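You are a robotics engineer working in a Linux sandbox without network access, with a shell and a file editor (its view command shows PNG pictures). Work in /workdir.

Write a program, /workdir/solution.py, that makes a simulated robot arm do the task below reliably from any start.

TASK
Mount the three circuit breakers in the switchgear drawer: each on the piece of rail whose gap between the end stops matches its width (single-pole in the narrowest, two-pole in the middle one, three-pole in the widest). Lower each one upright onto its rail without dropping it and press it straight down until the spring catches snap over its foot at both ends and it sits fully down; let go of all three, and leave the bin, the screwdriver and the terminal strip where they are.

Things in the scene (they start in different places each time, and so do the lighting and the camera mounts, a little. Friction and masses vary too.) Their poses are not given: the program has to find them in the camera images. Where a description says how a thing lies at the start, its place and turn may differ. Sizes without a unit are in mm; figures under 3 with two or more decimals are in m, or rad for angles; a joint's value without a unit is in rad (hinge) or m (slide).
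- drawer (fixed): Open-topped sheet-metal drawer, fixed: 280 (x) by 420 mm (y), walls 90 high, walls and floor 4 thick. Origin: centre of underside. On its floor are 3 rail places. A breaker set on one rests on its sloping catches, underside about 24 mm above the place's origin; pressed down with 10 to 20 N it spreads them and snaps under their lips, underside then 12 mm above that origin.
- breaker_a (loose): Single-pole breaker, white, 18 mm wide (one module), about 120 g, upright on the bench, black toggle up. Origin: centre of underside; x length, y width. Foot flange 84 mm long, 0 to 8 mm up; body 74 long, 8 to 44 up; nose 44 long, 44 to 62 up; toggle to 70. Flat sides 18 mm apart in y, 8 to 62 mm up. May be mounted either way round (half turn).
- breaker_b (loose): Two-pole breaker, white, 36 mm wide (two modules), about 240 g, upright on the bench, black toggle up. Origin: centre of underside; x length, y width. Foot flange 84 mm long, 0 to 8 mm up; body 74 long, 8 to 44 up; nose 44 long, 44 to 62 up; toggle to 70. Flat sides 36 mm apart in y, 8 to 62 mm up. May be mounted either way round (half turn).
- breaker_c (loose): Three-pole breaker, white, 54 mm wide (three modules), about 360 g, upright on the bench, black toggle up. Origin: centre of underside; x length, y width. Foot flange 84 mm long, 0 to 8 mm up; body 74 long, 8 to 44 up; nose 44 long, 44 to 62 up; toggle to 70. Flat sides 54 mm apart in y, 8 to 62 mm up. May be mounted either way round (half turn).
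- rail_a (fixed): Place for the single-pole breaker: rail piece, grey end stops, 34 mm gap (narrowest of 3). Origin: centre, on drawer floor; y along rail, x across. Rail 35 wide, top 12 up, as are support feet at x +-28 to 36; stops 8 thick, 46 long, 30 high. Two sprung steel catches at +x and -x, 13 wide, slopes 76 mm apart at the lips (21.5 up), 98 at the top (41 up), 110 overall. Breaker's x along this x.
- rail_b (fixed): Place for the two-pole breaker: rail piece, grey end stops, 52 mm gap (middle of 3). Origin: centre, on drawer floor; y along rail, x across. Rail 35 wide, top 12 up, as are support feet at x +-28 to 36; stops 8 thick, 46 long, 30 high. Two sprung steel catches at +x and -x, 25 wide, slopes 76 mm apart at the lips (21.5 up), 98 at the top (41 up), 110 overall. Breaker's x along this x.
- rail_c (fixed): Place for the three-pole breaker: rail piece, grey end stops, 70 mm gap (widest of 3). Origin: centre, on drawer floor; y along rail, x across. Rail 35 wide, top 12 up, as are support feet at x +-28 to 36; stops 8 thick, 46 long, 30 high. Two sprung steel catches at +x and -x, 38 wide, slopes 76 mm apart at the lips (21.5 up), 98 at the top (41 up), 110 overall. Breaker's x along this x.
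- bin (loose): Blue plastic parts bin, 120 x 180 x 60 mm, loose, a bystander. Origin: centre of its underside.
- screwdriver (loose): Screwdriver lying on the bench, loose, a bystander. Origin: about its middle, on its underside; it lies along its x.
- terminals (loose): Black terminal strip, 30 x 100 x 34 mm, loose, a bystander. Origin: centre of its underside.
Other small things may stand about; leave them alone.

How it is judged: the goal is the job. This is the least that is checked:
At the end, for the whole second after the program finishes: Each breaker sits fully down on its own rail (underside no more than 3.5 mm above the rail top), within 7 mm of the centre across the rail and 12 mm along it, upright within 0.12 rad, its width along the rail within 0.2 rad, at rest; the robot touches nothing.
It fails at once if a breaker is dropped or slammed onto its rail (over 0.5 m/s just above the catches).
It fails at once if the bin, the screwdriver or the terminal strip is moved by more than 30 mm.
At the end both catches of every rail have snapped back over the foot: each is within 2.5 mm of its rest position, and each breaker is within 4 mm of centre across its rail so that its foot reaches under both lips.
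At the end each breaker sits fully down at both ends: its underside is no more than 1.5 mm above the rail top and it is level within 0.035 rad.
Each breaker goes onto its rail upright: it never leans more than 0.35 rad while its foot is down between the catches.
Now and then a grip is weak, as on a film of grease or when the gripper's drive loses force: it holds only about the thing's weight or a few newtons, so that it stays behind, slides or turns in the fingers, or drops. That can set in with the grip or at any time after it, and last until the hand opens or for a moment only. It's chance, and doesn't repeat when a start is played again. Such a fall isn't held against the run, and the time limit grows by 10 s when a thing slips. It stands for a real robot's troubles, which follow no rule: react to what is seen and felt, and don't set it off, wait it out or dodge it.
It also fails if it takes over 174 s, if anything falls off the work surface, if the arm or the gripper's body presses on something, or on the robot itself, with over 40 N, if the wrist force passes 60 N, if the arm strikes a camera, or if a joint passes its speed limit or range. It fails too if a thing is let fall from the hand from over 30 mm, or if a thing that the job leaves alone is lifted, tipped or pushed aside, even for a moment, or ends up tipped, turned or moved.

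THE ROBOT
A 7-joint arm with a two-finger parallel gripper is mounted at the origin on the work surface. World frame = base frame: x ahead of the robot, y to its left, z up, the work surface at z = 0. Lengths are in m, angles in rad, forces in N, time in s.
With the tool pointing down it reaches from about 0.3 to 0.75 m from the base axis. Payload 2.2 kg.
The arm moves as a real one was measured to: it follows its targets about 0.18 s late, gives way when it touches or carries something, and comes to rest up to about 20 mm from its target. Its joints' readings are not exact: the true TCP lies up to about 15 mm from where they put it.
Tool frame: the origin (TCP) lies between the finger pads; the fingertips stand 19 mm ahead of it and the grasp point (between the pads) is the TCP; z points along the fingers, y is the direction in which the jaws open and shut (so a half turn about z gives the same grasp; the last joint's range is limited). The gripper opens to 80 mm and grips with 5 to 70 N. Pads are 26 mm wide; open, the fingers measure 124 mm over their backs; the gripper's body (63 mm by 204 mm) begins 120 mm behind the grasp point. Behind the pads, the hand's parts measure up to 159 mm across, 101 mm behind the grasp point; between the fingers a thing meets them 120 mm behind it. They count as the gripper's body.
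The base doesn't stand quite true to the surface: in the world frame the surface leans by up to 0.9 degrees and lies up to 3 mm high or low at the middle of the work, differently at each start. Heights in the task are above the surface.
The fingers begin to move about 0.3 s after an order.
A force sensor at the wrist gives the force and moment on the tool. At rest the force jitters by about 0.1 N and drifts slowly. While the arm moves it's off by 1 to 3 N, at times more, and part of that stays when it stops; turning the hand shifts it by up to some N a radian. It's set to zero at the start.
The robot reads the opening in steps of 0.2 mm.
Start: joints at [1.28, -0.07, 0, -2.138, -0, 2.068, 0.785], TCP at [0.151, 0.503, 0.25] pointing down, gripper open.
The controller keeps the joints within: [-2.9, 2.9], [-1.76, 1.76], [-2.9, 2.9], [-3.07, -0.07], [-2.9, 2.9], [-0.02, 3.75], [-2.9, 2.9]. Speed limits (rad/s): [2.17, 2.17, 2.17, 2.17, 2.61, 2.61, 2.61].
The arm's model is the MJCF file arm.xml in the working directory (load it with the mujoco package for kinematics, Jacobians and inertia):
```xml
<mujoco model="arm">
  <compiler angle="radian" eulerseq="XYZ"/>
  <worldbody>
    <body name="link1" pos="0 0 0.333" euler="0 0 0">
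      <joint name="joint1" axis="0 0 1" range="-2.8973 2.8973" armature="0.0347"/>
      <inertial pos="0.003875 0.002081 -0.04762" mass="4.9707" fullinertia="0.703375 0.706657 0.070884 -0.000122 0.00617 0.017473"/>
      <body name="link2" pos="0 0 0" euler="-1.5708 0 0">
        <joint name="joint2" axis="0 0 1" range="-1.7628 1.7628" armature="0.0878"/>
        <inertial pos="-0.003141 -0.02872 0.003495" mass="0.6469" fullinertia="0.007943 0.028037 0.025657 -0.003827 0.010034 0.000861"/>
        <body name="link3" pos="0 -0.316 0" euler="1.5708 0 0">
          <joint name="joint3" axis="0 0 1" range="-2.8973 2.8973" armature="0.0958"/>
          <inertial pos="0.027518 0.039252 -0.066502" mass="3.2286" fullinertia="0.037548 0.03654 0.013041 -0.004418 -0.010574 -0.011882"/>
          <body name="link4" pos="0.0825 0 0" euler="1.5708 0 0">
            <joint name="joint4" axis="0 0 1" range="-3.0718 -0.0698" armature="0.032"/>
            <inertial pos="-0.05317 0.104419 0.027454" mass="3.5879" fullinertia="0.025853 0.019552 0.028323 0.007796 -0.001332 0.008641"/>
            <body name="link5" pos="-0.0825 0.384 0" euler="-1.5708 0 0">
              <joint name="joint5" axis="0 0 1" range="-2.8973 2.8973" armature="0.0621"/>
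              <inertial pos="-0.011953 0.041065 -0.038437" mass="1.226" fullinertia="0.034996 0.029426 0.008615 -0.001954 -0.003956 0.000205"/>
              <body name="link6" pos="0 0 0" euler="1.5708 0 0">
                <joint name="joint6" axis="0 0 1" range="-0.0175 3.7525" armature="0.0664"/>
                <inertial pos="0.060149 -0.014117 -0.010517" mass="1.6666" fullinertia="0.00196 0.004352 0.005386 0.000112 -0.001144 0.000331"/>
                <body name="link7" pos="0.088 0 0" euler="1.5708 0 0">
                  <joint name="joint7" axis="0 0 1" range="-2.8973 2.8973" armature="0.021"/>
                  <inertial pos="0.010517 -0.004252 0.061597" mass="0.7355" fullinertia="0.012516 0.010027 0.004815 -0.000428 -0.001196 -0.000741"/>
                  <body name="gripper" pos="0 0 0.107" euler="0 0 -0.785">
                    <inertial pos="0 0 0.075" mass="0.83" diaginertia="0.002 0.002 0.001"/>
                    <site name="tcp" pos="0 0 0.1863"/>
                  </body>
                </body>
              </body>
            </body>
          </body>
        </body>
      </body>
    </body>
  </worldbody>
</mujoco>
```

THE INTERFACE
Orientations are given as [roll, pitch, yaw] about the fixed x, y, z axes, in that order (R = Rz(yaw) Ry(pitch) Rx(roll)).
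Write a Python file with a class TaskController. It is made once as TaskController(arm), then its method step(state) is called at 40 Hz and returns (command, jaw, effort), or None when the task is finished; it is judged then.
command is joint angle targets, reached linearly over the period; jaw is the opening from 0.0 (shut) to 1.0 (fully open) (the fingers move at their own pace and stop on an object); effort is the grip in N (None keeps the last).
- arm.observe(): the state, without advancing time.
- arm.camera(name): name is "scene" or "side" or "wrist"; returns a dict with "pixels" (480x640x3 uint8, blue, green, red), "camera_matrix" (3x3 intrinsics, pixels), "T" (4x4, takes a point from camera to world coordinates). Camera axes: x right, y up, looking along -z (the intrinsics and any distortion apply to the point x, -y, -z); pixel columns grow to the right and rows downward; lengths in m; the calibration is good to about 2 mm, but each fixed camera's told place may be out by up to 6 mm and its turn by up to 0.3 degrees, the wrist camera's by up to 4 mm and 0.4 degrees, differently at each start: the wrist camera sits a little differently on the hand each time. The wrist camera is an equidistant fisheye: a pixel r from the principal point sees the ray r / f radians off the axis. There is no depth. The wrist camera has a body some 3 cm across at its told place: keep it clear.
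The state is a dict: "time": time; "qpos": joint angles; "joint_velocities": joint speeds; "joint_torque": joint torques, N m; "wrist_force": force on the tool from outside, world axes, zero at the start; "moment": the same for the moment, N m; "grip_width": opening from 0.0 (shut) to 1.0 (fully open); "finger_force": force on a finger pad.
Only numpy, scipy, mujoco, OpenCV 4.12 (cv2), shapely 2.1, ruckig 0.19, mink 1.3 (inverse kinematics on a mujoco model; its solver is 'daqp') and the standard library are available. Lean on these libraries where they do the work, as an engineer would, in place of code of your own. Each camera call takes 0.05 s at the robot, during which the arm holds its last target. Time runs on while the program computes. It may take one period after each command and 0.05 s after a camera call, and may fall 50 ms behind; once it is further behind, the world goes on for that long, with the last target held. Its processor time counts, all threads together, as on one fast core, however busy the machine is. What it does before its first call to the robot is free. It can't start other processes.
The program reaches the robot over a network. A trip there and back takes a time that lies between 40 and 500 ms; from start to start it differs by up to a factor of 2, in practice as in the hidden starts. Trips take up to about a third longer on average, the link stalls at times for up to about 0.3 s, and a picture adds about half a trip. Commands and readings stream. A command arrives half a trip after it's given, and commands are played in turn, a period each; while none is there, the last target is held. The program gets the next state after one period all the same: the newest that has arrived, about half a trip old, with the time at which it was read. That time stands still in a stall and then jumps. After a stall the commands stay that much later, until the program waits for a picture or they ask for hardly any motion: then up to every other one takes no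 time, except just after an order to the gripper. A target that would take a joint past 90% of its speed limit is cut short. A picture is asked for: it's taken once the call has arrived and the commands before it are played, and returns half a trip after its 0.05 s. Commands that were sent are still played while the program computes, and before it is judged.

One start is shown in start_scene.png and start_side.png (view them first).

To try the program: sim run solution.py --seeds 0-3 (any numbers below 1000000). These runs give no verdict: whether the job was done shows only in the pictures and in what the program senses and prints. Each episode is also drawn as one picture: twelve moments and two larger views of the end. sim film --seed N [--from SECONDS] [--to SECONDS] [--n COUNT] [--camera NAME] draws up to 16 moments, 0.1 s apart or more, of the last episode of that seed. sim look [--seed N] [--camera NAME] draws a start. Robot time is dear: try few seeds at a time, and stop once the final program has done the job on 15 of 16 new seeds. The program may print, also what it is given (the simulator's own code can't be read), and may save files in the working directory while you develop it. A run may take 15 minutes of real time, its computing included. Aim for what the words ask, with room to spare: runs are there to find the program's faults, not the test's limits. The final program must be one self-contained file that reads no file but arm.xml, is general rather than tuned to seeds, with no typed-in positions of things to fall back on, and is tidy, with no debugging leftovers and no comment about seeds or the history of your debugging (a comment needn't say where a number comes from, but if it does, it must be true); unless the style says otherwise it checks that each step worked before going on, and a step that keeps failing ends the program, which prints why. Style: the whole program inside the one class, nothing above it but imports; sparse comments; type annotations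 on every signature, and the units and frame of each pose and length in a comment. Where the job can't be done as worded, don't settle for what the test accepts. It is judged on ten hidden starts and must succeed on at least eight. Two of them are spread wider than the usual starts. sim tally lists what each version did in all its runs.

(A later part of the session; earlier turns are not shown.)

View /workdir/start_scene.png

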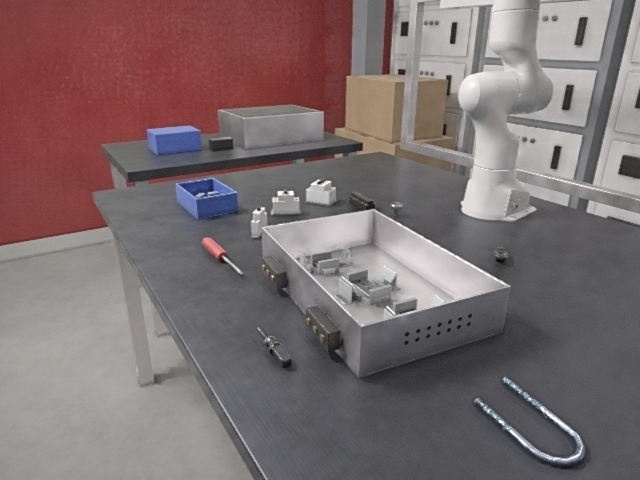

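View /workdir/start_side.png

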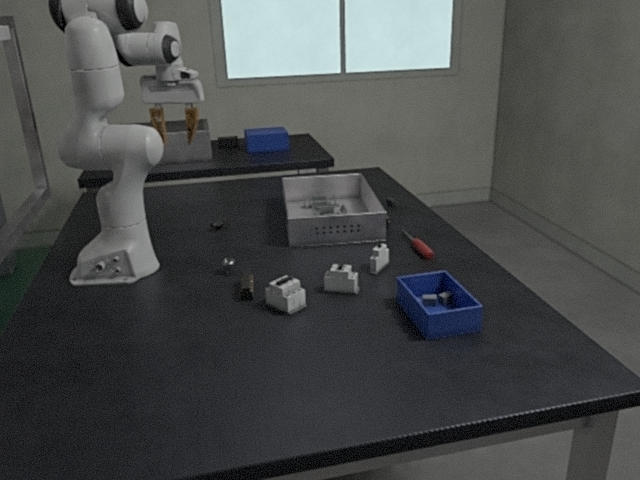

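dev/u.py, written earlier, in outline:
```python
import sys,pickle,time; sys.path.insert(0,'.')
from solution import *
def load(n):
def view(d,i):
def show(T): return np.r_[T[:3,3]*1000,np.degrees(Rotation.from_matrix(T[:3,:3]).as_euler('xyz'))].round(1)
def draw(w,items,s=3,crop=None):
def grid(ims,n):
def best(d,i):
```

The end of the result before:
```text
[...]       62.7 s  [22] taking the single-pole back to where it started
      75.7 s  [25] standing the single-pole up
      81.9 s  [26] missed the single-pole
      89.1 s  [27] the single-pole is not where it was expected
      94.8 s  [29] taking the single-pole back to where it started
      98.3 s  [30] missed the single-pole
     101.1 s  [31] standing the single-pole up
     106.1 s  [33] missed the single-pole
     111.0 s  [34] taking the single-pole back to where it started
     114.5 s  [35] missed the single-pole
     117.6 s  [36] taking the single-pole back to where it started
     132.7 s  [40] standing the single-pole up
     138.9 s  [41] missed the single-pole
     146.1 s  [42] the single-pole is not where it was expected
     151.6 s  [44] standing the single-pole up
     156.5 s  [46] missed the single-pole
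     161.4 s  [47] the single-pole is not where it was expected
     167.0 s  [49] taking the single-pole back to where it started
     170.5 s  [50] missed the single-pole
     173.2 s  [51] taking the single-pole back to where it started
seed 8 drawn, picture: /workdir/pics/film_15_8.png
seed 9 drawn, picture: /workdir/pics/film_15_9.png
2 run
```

```bash
cd /workdir; python - <<'EOF'
import sys; sys.path.insert(0,'dev')
from u import *
d=load(14)
for i in range(14,23):
    f=sorted([f for f in d['fits'] if f[0]==i],key=lambda f:-f[3]);v=d['views'][i]
    print(i,round(v['state']['time'],1),show(v['tool']),(c.difference(v['tool'],c.tool_pose(v['joints']))*1000).round(1),v['state']['wrist_force'].round(1),(round(f[0][3],2),show(f[0][4])) if f else '')
trace(d,52,59,8)
grid([draw(view(d,i),best(d,i),1) for i in range(14,23)],3)
EOF
sim film --seed 8 --from 48 --to 60 --n 12 --camera side
```

View /workdir/m.png

```text
14 36.3 [ 354.4 -139.6  143.8 -179.7   -0.8  -55.6] [ 0.3  0.3 -0.  -1.5 -0.2  0.8] [0.7 4.7 0. ] (0.67, array([ 391.3, -179.5,   26.9,   89.6,   -3.5, -144.8]))
15 38.8 [ 358.6 -132.4   31.1 -179.6   -0.8  -54.9] [ 1.6 -0.4 -1.  -0.3  0.2  0.4] [ 0.7  4.5 -0.1] (0.62, array([ 392.3, -175.7,   24.9,   88.5,   -3.8, -144.6]))
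16 39.7 [ 357.5 -127.4   27.7 -179.6   -0.8  -54.6] [ 1.1 -0.  -0.7 -0.6 -0.1  0.4] [0.7 4.2 0.1] (0.61, array([ 392.9, -175.9,   25.1,   90.4,   -2.4, -144.8]))
17 46.8 [ 457.1 -223.4   28.6  179.1   -0.    66.7] [ 0.   0.3 -0.6  0.5  1.  -0.3] [-0.5  0.3 -2. ] 
18 49.4 [ 455.  -222.3  146.8  179.1   -0.    66.7] [ 0.1 -0.2 -1.1  0.4  1.2 -0.6] [-0.2  0.1 -0. ] (0.65, array([ 479.8, -170.6,   25.9,   89.9,   -1.5,  -23.8]))
19 54.7 [ 452.7 -232.7   34.4 -178.9   34.2 -113.3] [ 0.1 -0.4 -0.5  1.   2.1  0.8] [2.8 3.1 1.1] (0.61, array([ 479.5, -166.2,   21.2,   89.1,    0.4,  -23.6]))
20 55.6 [ 452.4 -228.    29.5 -178.9   34.3 -113. ] [-0.  -0.4 -0.6  1.2  2.1  0.9] [2.8 3.  1.2] (0.63, array([ 479.4, -166.3,   21.4,   89.1,    0.4,  -23.5]))
21 58.4 [ 450.7 -226.6  186.2 -178.7   34.5 -112.9] [-3.2 -0.7 -4.5  4.6 -1.5  0.1] [2.7 2.9 1.2] 
22 61.9 [ 432.1 -183.1  399.9 -180.    -5.8  -22.9] [-0.7  0.4  0.   0.2  0.9 -0.7] [-0.5  3.4 -0.5] (0.41, array([ 477.4, -175.4,   32.2,   89.7,    5.1,  -10.7]))
52.00 [ 445.6 -247.4  108.9 -179.8   20.5  -41.9] ref [ 443.1 -251.   101.8] [0.3 4.3 0.6] [-0.41 -0.5  -0.03] 0.0 59.9 0.0
52.20 [ 444.4 -250.2  104.8 -179.7   22.8  -53.7] ref [ 442.  -253.6   97.8] [0.9 3.8 0. ] [-0.56 -0.45 -0.02] 0.0 59.9 0.0
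52.40 [ 443.5 -253.2  101.1 -179.6   25.1  -65.4] ref [ 440.9 -256.2   93.7] [1.9 6.  1.4] [-0.71 -0.33 -0.  ] 0.0 59.9 0.0
52.60 [ 442.1 -256.1   95.9 -179.5   27.3  -77.2] ref [ 439.7 -258.9   89.7] [2.  3.5 0.4] [-0.86 -0.23  0.  ] 0.0 59.9 0.0
52.80 [ 440.3 -258.5   92.3 -179.3   29.5  -88.9] ref [ 438.7 -261.3   85.9] [2.9 5.3 2.3] [-0.96 -0.03  0.02] 0.0 59.9 0.0
53.00 [ 439.4 -260.8   89.3 -179.1   31.8 -100.5] ref [ 438.2 -262.6   83.9] [2.9 4.2 1.9] [-1.    0.18  0.01] 0.0 59.9 0.0
53.20 [ 438.4 -262.5   86.1 -179.    33.5 -109.6] ref [ 438.1 -262.9   83.5] [ 1.9  2.4 -0.4] [-1.    0.41  0.02] 0.0 59.9 0.0
53.40 [ 437.6 -263.    84.6 -178.9   34.2 -113.1] ref [ 438.7 -261.5   81.3] [2.4 3.  1.2] [-0.98  0.43  0.02] 0.0 59.9 0.0
53.60 [ 437.5 -262.9   84.4 -178.9   34.2 -113.3] ref [ 443.4 -251.5   65.1] [2.8 3.  1.6] [-0.99  0.43  0.04] 0.0 59.9 0.0
53.80 [ 439.5 -258.7   78.  -178.9   34.2 -113.3] ref [ 449.7 -238.1   43.4] [3.2 1.2 1. ] [-0.99  0.41  0.03] 0.0 59.9 0.0
54.00 [ 446.2 -245.9   56.3 -178.9   34.2 -113.3] ref [ 452.3 -232.4   34.3] [3.1 2.5 0.6] [-0.98  0.43  0.03] 0.0 59.9 0.0
54.20 [ 451.7 -234.8   37.8 -178.9   34.2 -113.3] ref [ 452.4 -232.2   34. ] [ 4.3  3.3 -0.1] [-0.96  0.43  0.03] 0.0 59.9 0.0
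54.78 [ 452.7 -232.7   34.4 -178.9   34.2 -113.3] ref [ 452.4 -231.1   32.8] [3.  2.9 1. ] [-0.97  0.43  0.03] 0.0 59.9 0.0
54.98 [ 452.7 -232.7   34.3 -178.9   34.2 -113.3] ref [ 452.2 -227.6   29.1] [2.9 2.9 1.4] [-0.98  0.42  0.04] 0.0 59.9 0.0
55.18 [ 452.5 -229.7   31.3 -178.9   34.3 -113.1] ref [ 452.2 -227.5   29. ] [2.7 2.7 0.9] [-0.98  0.42  0.03] 0.0 59.9 0.0
55.77 [ 452.5 -228.    29.5 -178.9   34.3 -113. ] ref [ 452.2 -227.5   29. ] [2.8 3.  1.1] [-0.99  0.43  0.03] 0.0 59.9 0.0
55.97 [ 452.4 -228.    29.5 -178.9   34.3 -113. ] ref [ 452.2 -227.5   29. ] [2.8 3.1 1.6] [-0.99  0.42  0.03] 0.0 59.9 0.0
56.17 [ 452.5 -228.    29.5 -178.9   34.3 -113. ] ref [ 452.2 -227.5   29. ] [2.8 3.1 1.2] [-0.98  0.42  0.03] 0.0 58.9 0.0
56.37 [ 452.4 -227.9   29.4 -178.9   34.3 -113. ] ref [ 452.2 -227.5   29. ] [1.9 2.4 2.9] [-0.8   0.63  0.15] 0.0 41.3 36.6
56.57 [ 452.3 -227.9   29.3 -178.9   34.3 -113. ] ref [ 452.2 -227.5   29. ] [2.6 2.9 2.2] [-0.87  0.42  0.04] 1.2 40.9 23.1
56.77 [ 452.3 -227.9   29.4 -178.9   34.3 -113. ] ref [ 452.1 -227.5   30.6] [2.6 2.7 1.8] [-0.89  0.42  0.04] 2.4 41.1 21.1
56.97 [ 452.4 -227.9   29.4 -178.9   34.3 -113. ] ref [ 451.9 -227.4   50.1] [2.1 2.9 1.9] [-0.91  0.6   0.15] 2.4 41.1 21.1
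57.17 [ 452.5 -227.5   36.  -178.9   34.4 -112.9] ref [ 451.3 -227.1   94.1] [ 3.   2.2 -1.6] [-1.26  0.6   0.03] 2.4 40.9 21.1
57.37 [ 452.2 -227.    69.2 -178.9   34.5 -112.8] ref [ 450.6 -226.7  142.6] [ 3.   3.  -0.2] [-1.    0.58  0.13] 2.4 27.5 0.0
57.57 [ 451.9 -227.2  120.6 -178.6   34.5 -112.9] ref [ 450.2 -226.5  174.1] [ 3.8  2.  -0.5] [-0.98  0.43  0.03] 2.4 1.0 0.0
57.77 [ 451.2 -226.9  165.6 -178.6   34.5 -112.9] ref [ 450.1 -226.5  180.7] [3.5 4.  4.9] [-0.91  0.39  0.03] 2.4 0.4 0.0
57.97 [ 450.8 -226.7  184.7 -178.7   34.5 -112.9] ref [ 450.1 -226.5  180.7] [2.9 2.5 1.8] [-0.95  0.41  0.04] 2.4 0.4 0.0
58.55 [ 450.7 -226.6  186.3 -178.7   34.5 -112.9] ref [ 450.  -226.7  181.1] [2.8 2.7 1.1] [-1.    0.42  0.01] 0.0 0.4 0.0
58.75 [ 450.5 -226.7  186.2 -178.7   34.5 -112.9] ref [ 447.1 -232.9  191.1] [2.7 3.  1. ] [-0.97  0.42  0.03] 0.0 0.4 0.0
58.95 [ 448.6 -228.7  186.6 -178.8   34.3 -112.9] ref [ 441.5 -245.1  210.6] [2.6 3.2 1.2] [-0.99  0.43  0.03] 0.0 0.4 0.0
picture: /workdir/pics/part_0_8.png
```

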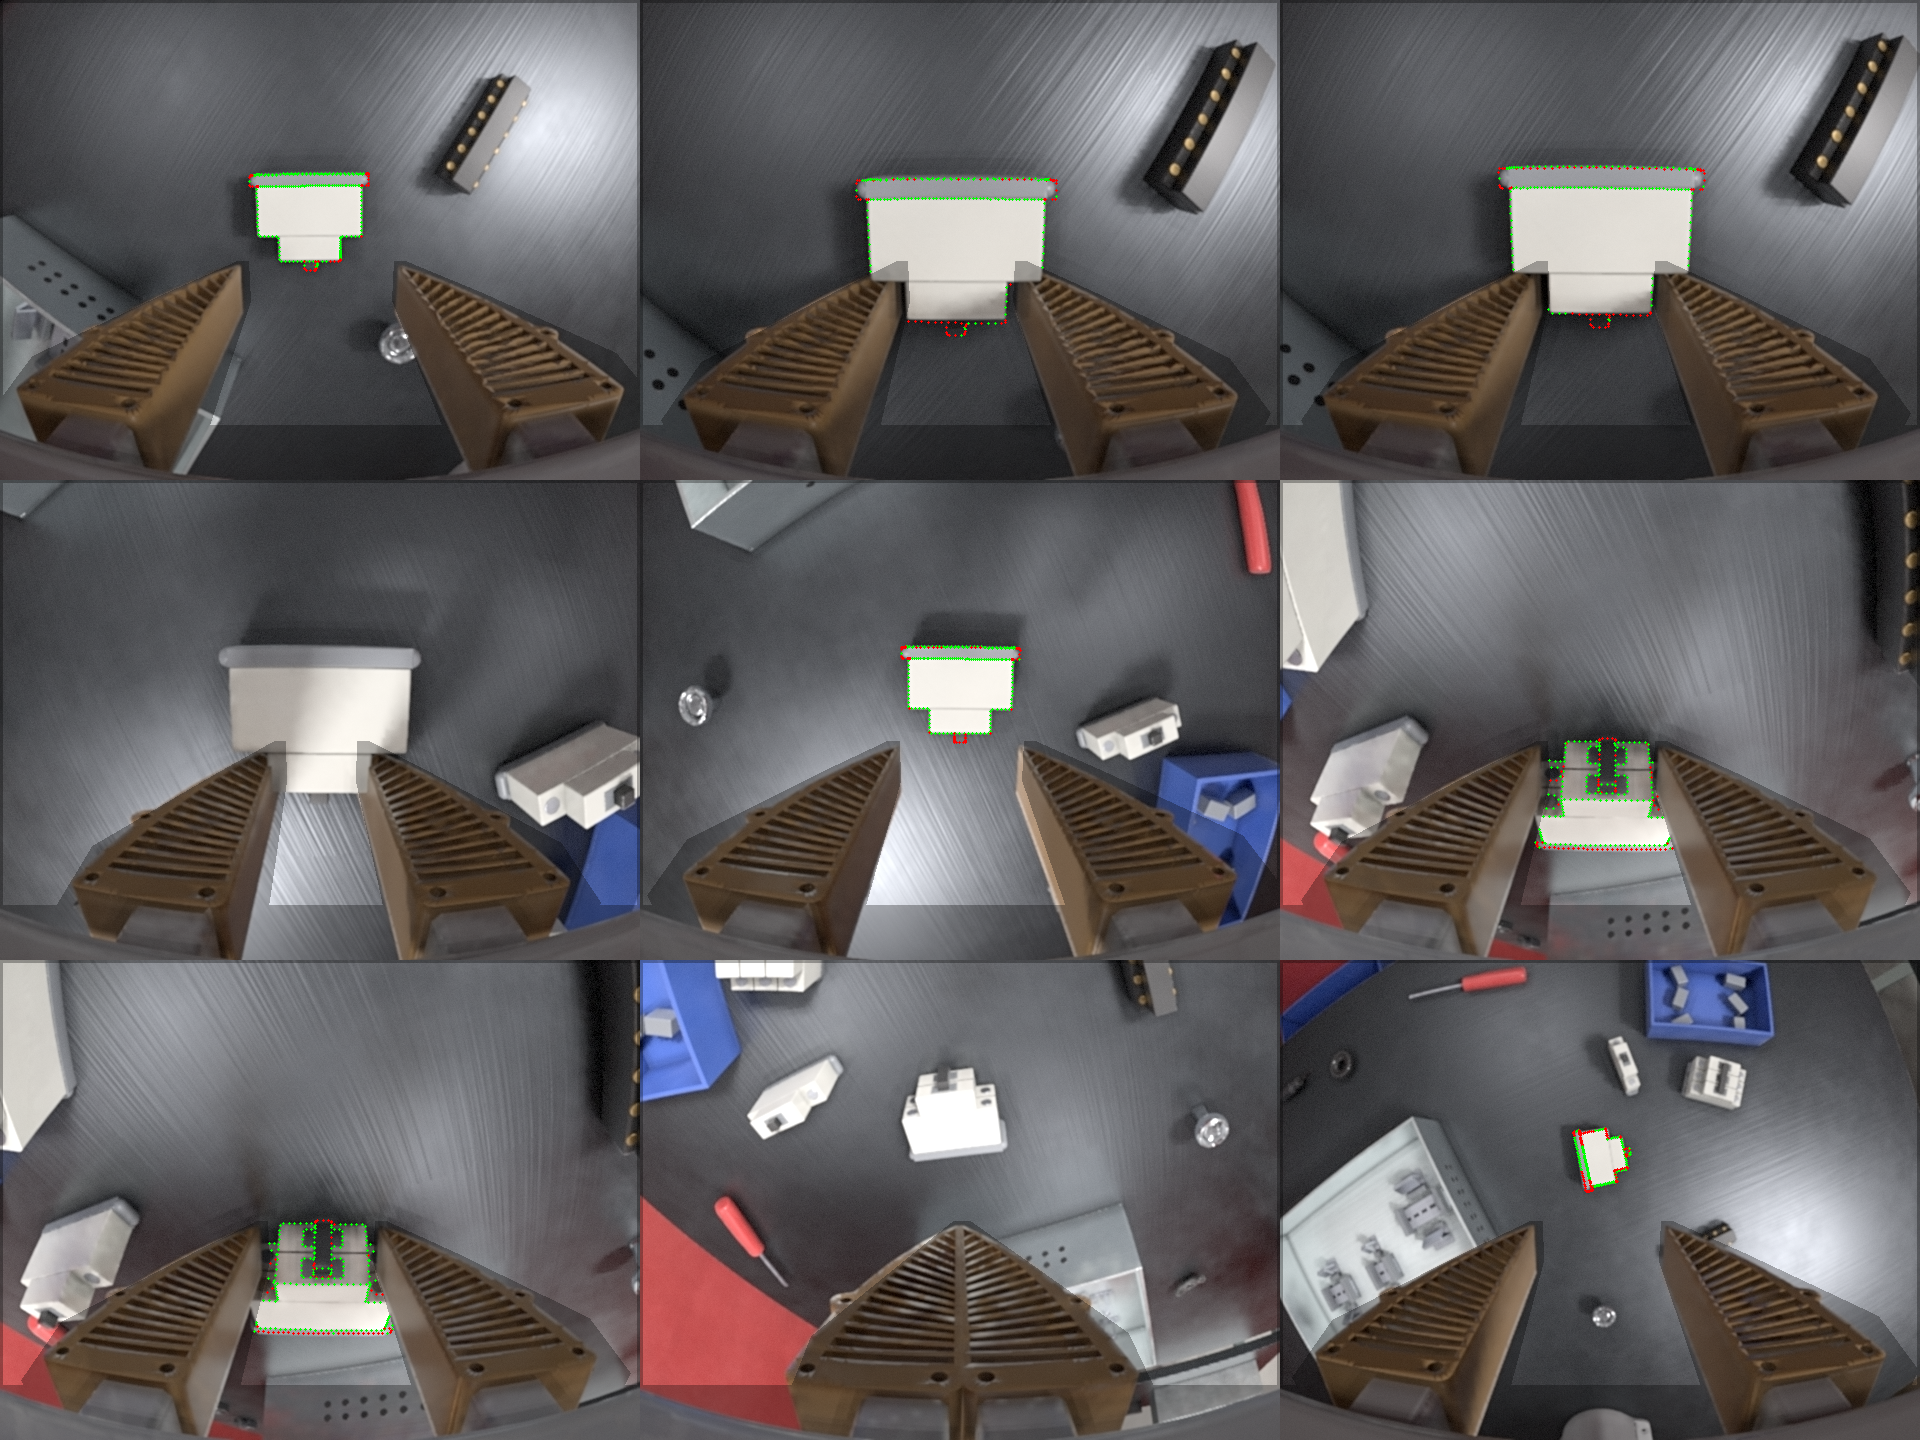

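```bash
cd /workdir; sim film --seed 9 --from 78 --to 100 --n 16 --camera wrist; python - <<'EOF'
import sys; sys.path.insert(0,'dev')
from u import *
d=load(14)
for f in d['fits']:
    if f[0]==22: print(round(f[3],2),show(f[2]),show(f[4]))
print(show(d['drawer']))
w=view(d,22);m=c.breaker_models[1];st=c.drawer@c.on_side(1)
for s,T in c.search(w,[(m,c.level(st,t)) for t in np.arange(48)*np.pi/24],1.08*w.camera[:2,3],(.26,.3),.002,4)[:8]: print(round(s,2),show(T))
trace(d,40,42.5,8)
EOF
```

View /workdir/pics/part_0_8.png

```text
picture: /workdir/pics/part_1_9.png
0.27 [532.8  54.1   8.   -0.5  -0.8   4.5] [530.6  51.4  12.2  -0.5  -0.7   8.9]
0.26 [502.8  80.1   8.   -0.8   0.5  94.5] [502.5  80.1   6.5  -0.8   0.4  93.2]
0.2 [510.8  62.1   8.    0.4   0.8 177. ] [509.9  60.6   6.8   0.3   0.9 169.6]
0.26 [502.8  78.1   8.   -0.8   0.4  87. ] [502.2  79.8   6.6  -0.8   0.4  92.4]
0.19 [496.8  76.1   8.   -0.9   0.2  79.5] [494.4  75.2   6.9  -0.9   0.2  74.5]
0.26 [480.8  54.1   8.   -0.5  -0.8   4.5] [480.6  53.6   7.2  -0.5  -0.8   4.9]
0.2 [508.8  60.1   8.    0.2   0.9 169.5] [510.5  61.9   5.2   0.2   0.8 165.6]
0.15 [ 626.8 -483.9    8.     0.     0.9  154.5] [ 625.  -488.3    9.5    0.     0.9  154.2]
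0.18 [ 604.8 -459.9    8.    -0.7    0.6  102. ] [ 607.  -458.     7.2   -0.7    0.6  106. ]
0.17 [ 626.8 -483.9    8.    -0.1    0.9  147. ] [ 624.6 -486.8    6.5   -0.1    0.9  145.1]
0.41 [ 478.8 -173.9   25.7   89.8   -0.9  -10.5] [ 477.4 -175.4   32.2   89.7    5.1  -10.7]
0.38 [ 482.8 -175.9   25.7   89.9   -0.9  -18. ] [ 484.  -177.1   31.7   89.9   -4.4  -17.9]
0.18 [ 476.8 -173.9   25.7   89.6   -0.8   -3. ] [ 477.  -171.2   25.    89.6   -0.3   -3. ]
0.22 [ 488.8 -175.9   25.7   90.    -0.9  -25.5] [ 489.3 -176.9   30.1   90.    -5.   -25.5]
0.25 [ 662.8 -357.9   25.7   90.    -0.9  -25.5] [ 664.3 -358.4   26.    90.    -2.9  -25.6]
0.23 [ 538.8 -371.9   25.7   90.2   -0.9  -40.5] [ 540.3 -373.3   15.9   90.2   -3.2  -40.5]
0.31 [ 508.8   32.1   25.7   90.5    0.8 -175.5] [ 510.6   33.    25.3   90.5    3.3 -175.5]
0.13 [ 478.8 -171.9   25.7   89.5   -0.8    4.5] [ 481.2 -172.4   23.7   89.5   -0.6    4.5]
0.29 [ 662.8 -357.9   25.7   89.9   -0.9  -18. ] [ 667.  -357.2   23.2   89.9   -9.9  -18. ]
0.25 [520.8  24.1  25.7  90.4   0.8 177. ] [522.1  24.8  27.8  90.3  -6.9 177. ]
[478.  212.    8.   -0.5  -0.8   4.5]
0.84 [ 478.8 -173.9   25.7   90.     0.   -10.5]
0.84 [ 482.8 -175.9   25.7   90.     0.   -18. ]
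0.77 [ 484.8 -385.9   25.7   90.     0.    57. ]
0.76 [ 482.8 -385.9   25.7   90.     0.    64.5]
0.75 [ 484.8 -385.9   25.7   90.     0.    49.5]
0.72 [ 476.8 -173.9   25.7   90.     0.    -3. ]
0.71 [ 488.8 -175.9   25.7   90.     0.   -25.5]
0.7 [ 536.8 -381.9   25.7   90.     0.   -55.5]
40.06 [ 357.5 -127.3   27.7 -179.6   -0.8  -54.6] ref [ 356.8 -126.5   27. ] [0.6 4.3 0. ] [ 0.11  0.02 -0.02] 0.0 59.9 0.0
40.26 [ 357.5 -127.3   27.7 -179.6   -0.8  -54.6] ref [ 356.8 -126.5   27. ] [ 0.8  4.3 -0.1] [ 0.1   0.03 -0.  ] 0.0 57.4 0.0
40.46 [ 357.5 -127.4   27.7 -179.6   -0.8  -54.6] ref [ 356.8 -126.5   27. ] [-0.1  4.7  2.1] [ 0.14  0.31 -0.04] 0.0 41.1 60.0
40.66 [ 357.5 -127.4   27.7 -179.6   -0.8  -54.6] ref [ 356.8 -126.5   27. ] [-0.1  4.3  2. ] [ 0.02  0.3  -0.03] 1.8 41.1 60.0
40.86 [ 357.5 -127.4   27.7 -179.6   -0.8  -54.6] ref [ 356.8 -126.4   29.7] [0.3 4.3 1.9] [ 0.01  0.31 -0.03] 2.4 41.1 60.0
41.06 [ 357.5 -127.4   27.7 -179.6   -0.8  -54.6] ref [ 356.5 -126.3   52.7] [-0.1  4.5  0.5] [ 0.01  0.27 -0.03] 2.4 41.1 60.0
41.26 [ 356.5 -127.    35.4 -179.7   -0.6  -54.6] ref [ 355.8 -126.    98.4] [ 0.4  4.5 -5.9] [ 0.19  0.09 -0.02] 2.4 41.1 60.0
41.46 [ 355.7 -126.4   70.  -179.6   -0.7  -54.6] ref [ 355.2 -125.6  146. ] [ 0.6  6.5 -2.9] [ 0.2   0.13 -0.01] 2.4 41.1 60.0
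41.66 [ 355.8 -126.4  119.6 -179.6   -0.7  -54.6] ref [ 354.8 -125.4  174. ] [ 1.4  4.8 -0.6] [0.15 0.08 0.  ] 2.4 41.1 60.0
41.86 [ 354.9 -126.   161.2 -179.6   -0.7  -54.6] ref [ 354.7 -125.4  178.7] [ 2.   3.3 -0.9] [ 0.15  0.08 -0.01] 2.4 41.1 60.0
42.06 [ 353.9 -125.7  177.4 -179.7   -0.6  -54.6] ref [ 355.2 -125.8  178.7] [ 0.3  4.6 -2.6] [ 0.16  0.08 -0.  ] 2.4 41.1 60.0
42.26 [ 353.5 -125.5  178.3 -179.7   -0.6  -54.6] ref [ 359.1 -129.6  178.7] [ 0.6  4.2 -3.2] [ 0.16  0.08 -0.02] 2.4 41.1 60.0
42.46 [ 354.6 -126.4  178.3 -179.7   -0.5  -52.9] ref [ 368.  -138.3  178.9] [ 0.9  4.8 -2.4] [ 0.23  0.15 -0.04] 2.4 41.1 60.0
```

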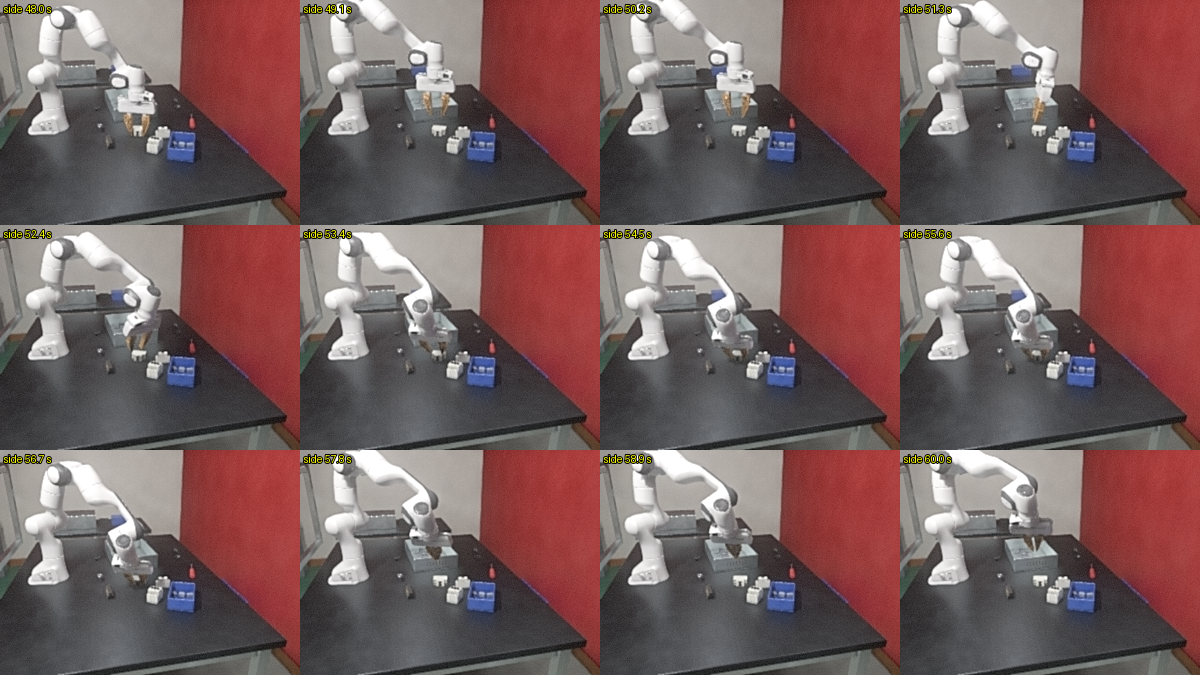

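View /workdir/pics/part_1_9.png

```bash
cd /workdir; mkdir -p dev/looks; for s in $(seq 100 115); do f=$(sim look --seed $s --camera wrist | cut -d' ' -f2); cp $f dev/looks/$s.png; done; python - <<'EOF'
import cv2,numpy as np,glob
im=[cv2.resize(cv2.imread(f)[250:340,190:450],None,fx=1.8,fy=1.8,interpolation=cv2.INTER_CUBIC) for f in sorted(glob.glob('dev/looks/*.png'))]
cv2.imwrite('m.png',np.vstack([np.hstack(im[i:i+4]) for i in range(0,16,4)]))
EOF
```

View /workdir/m.png

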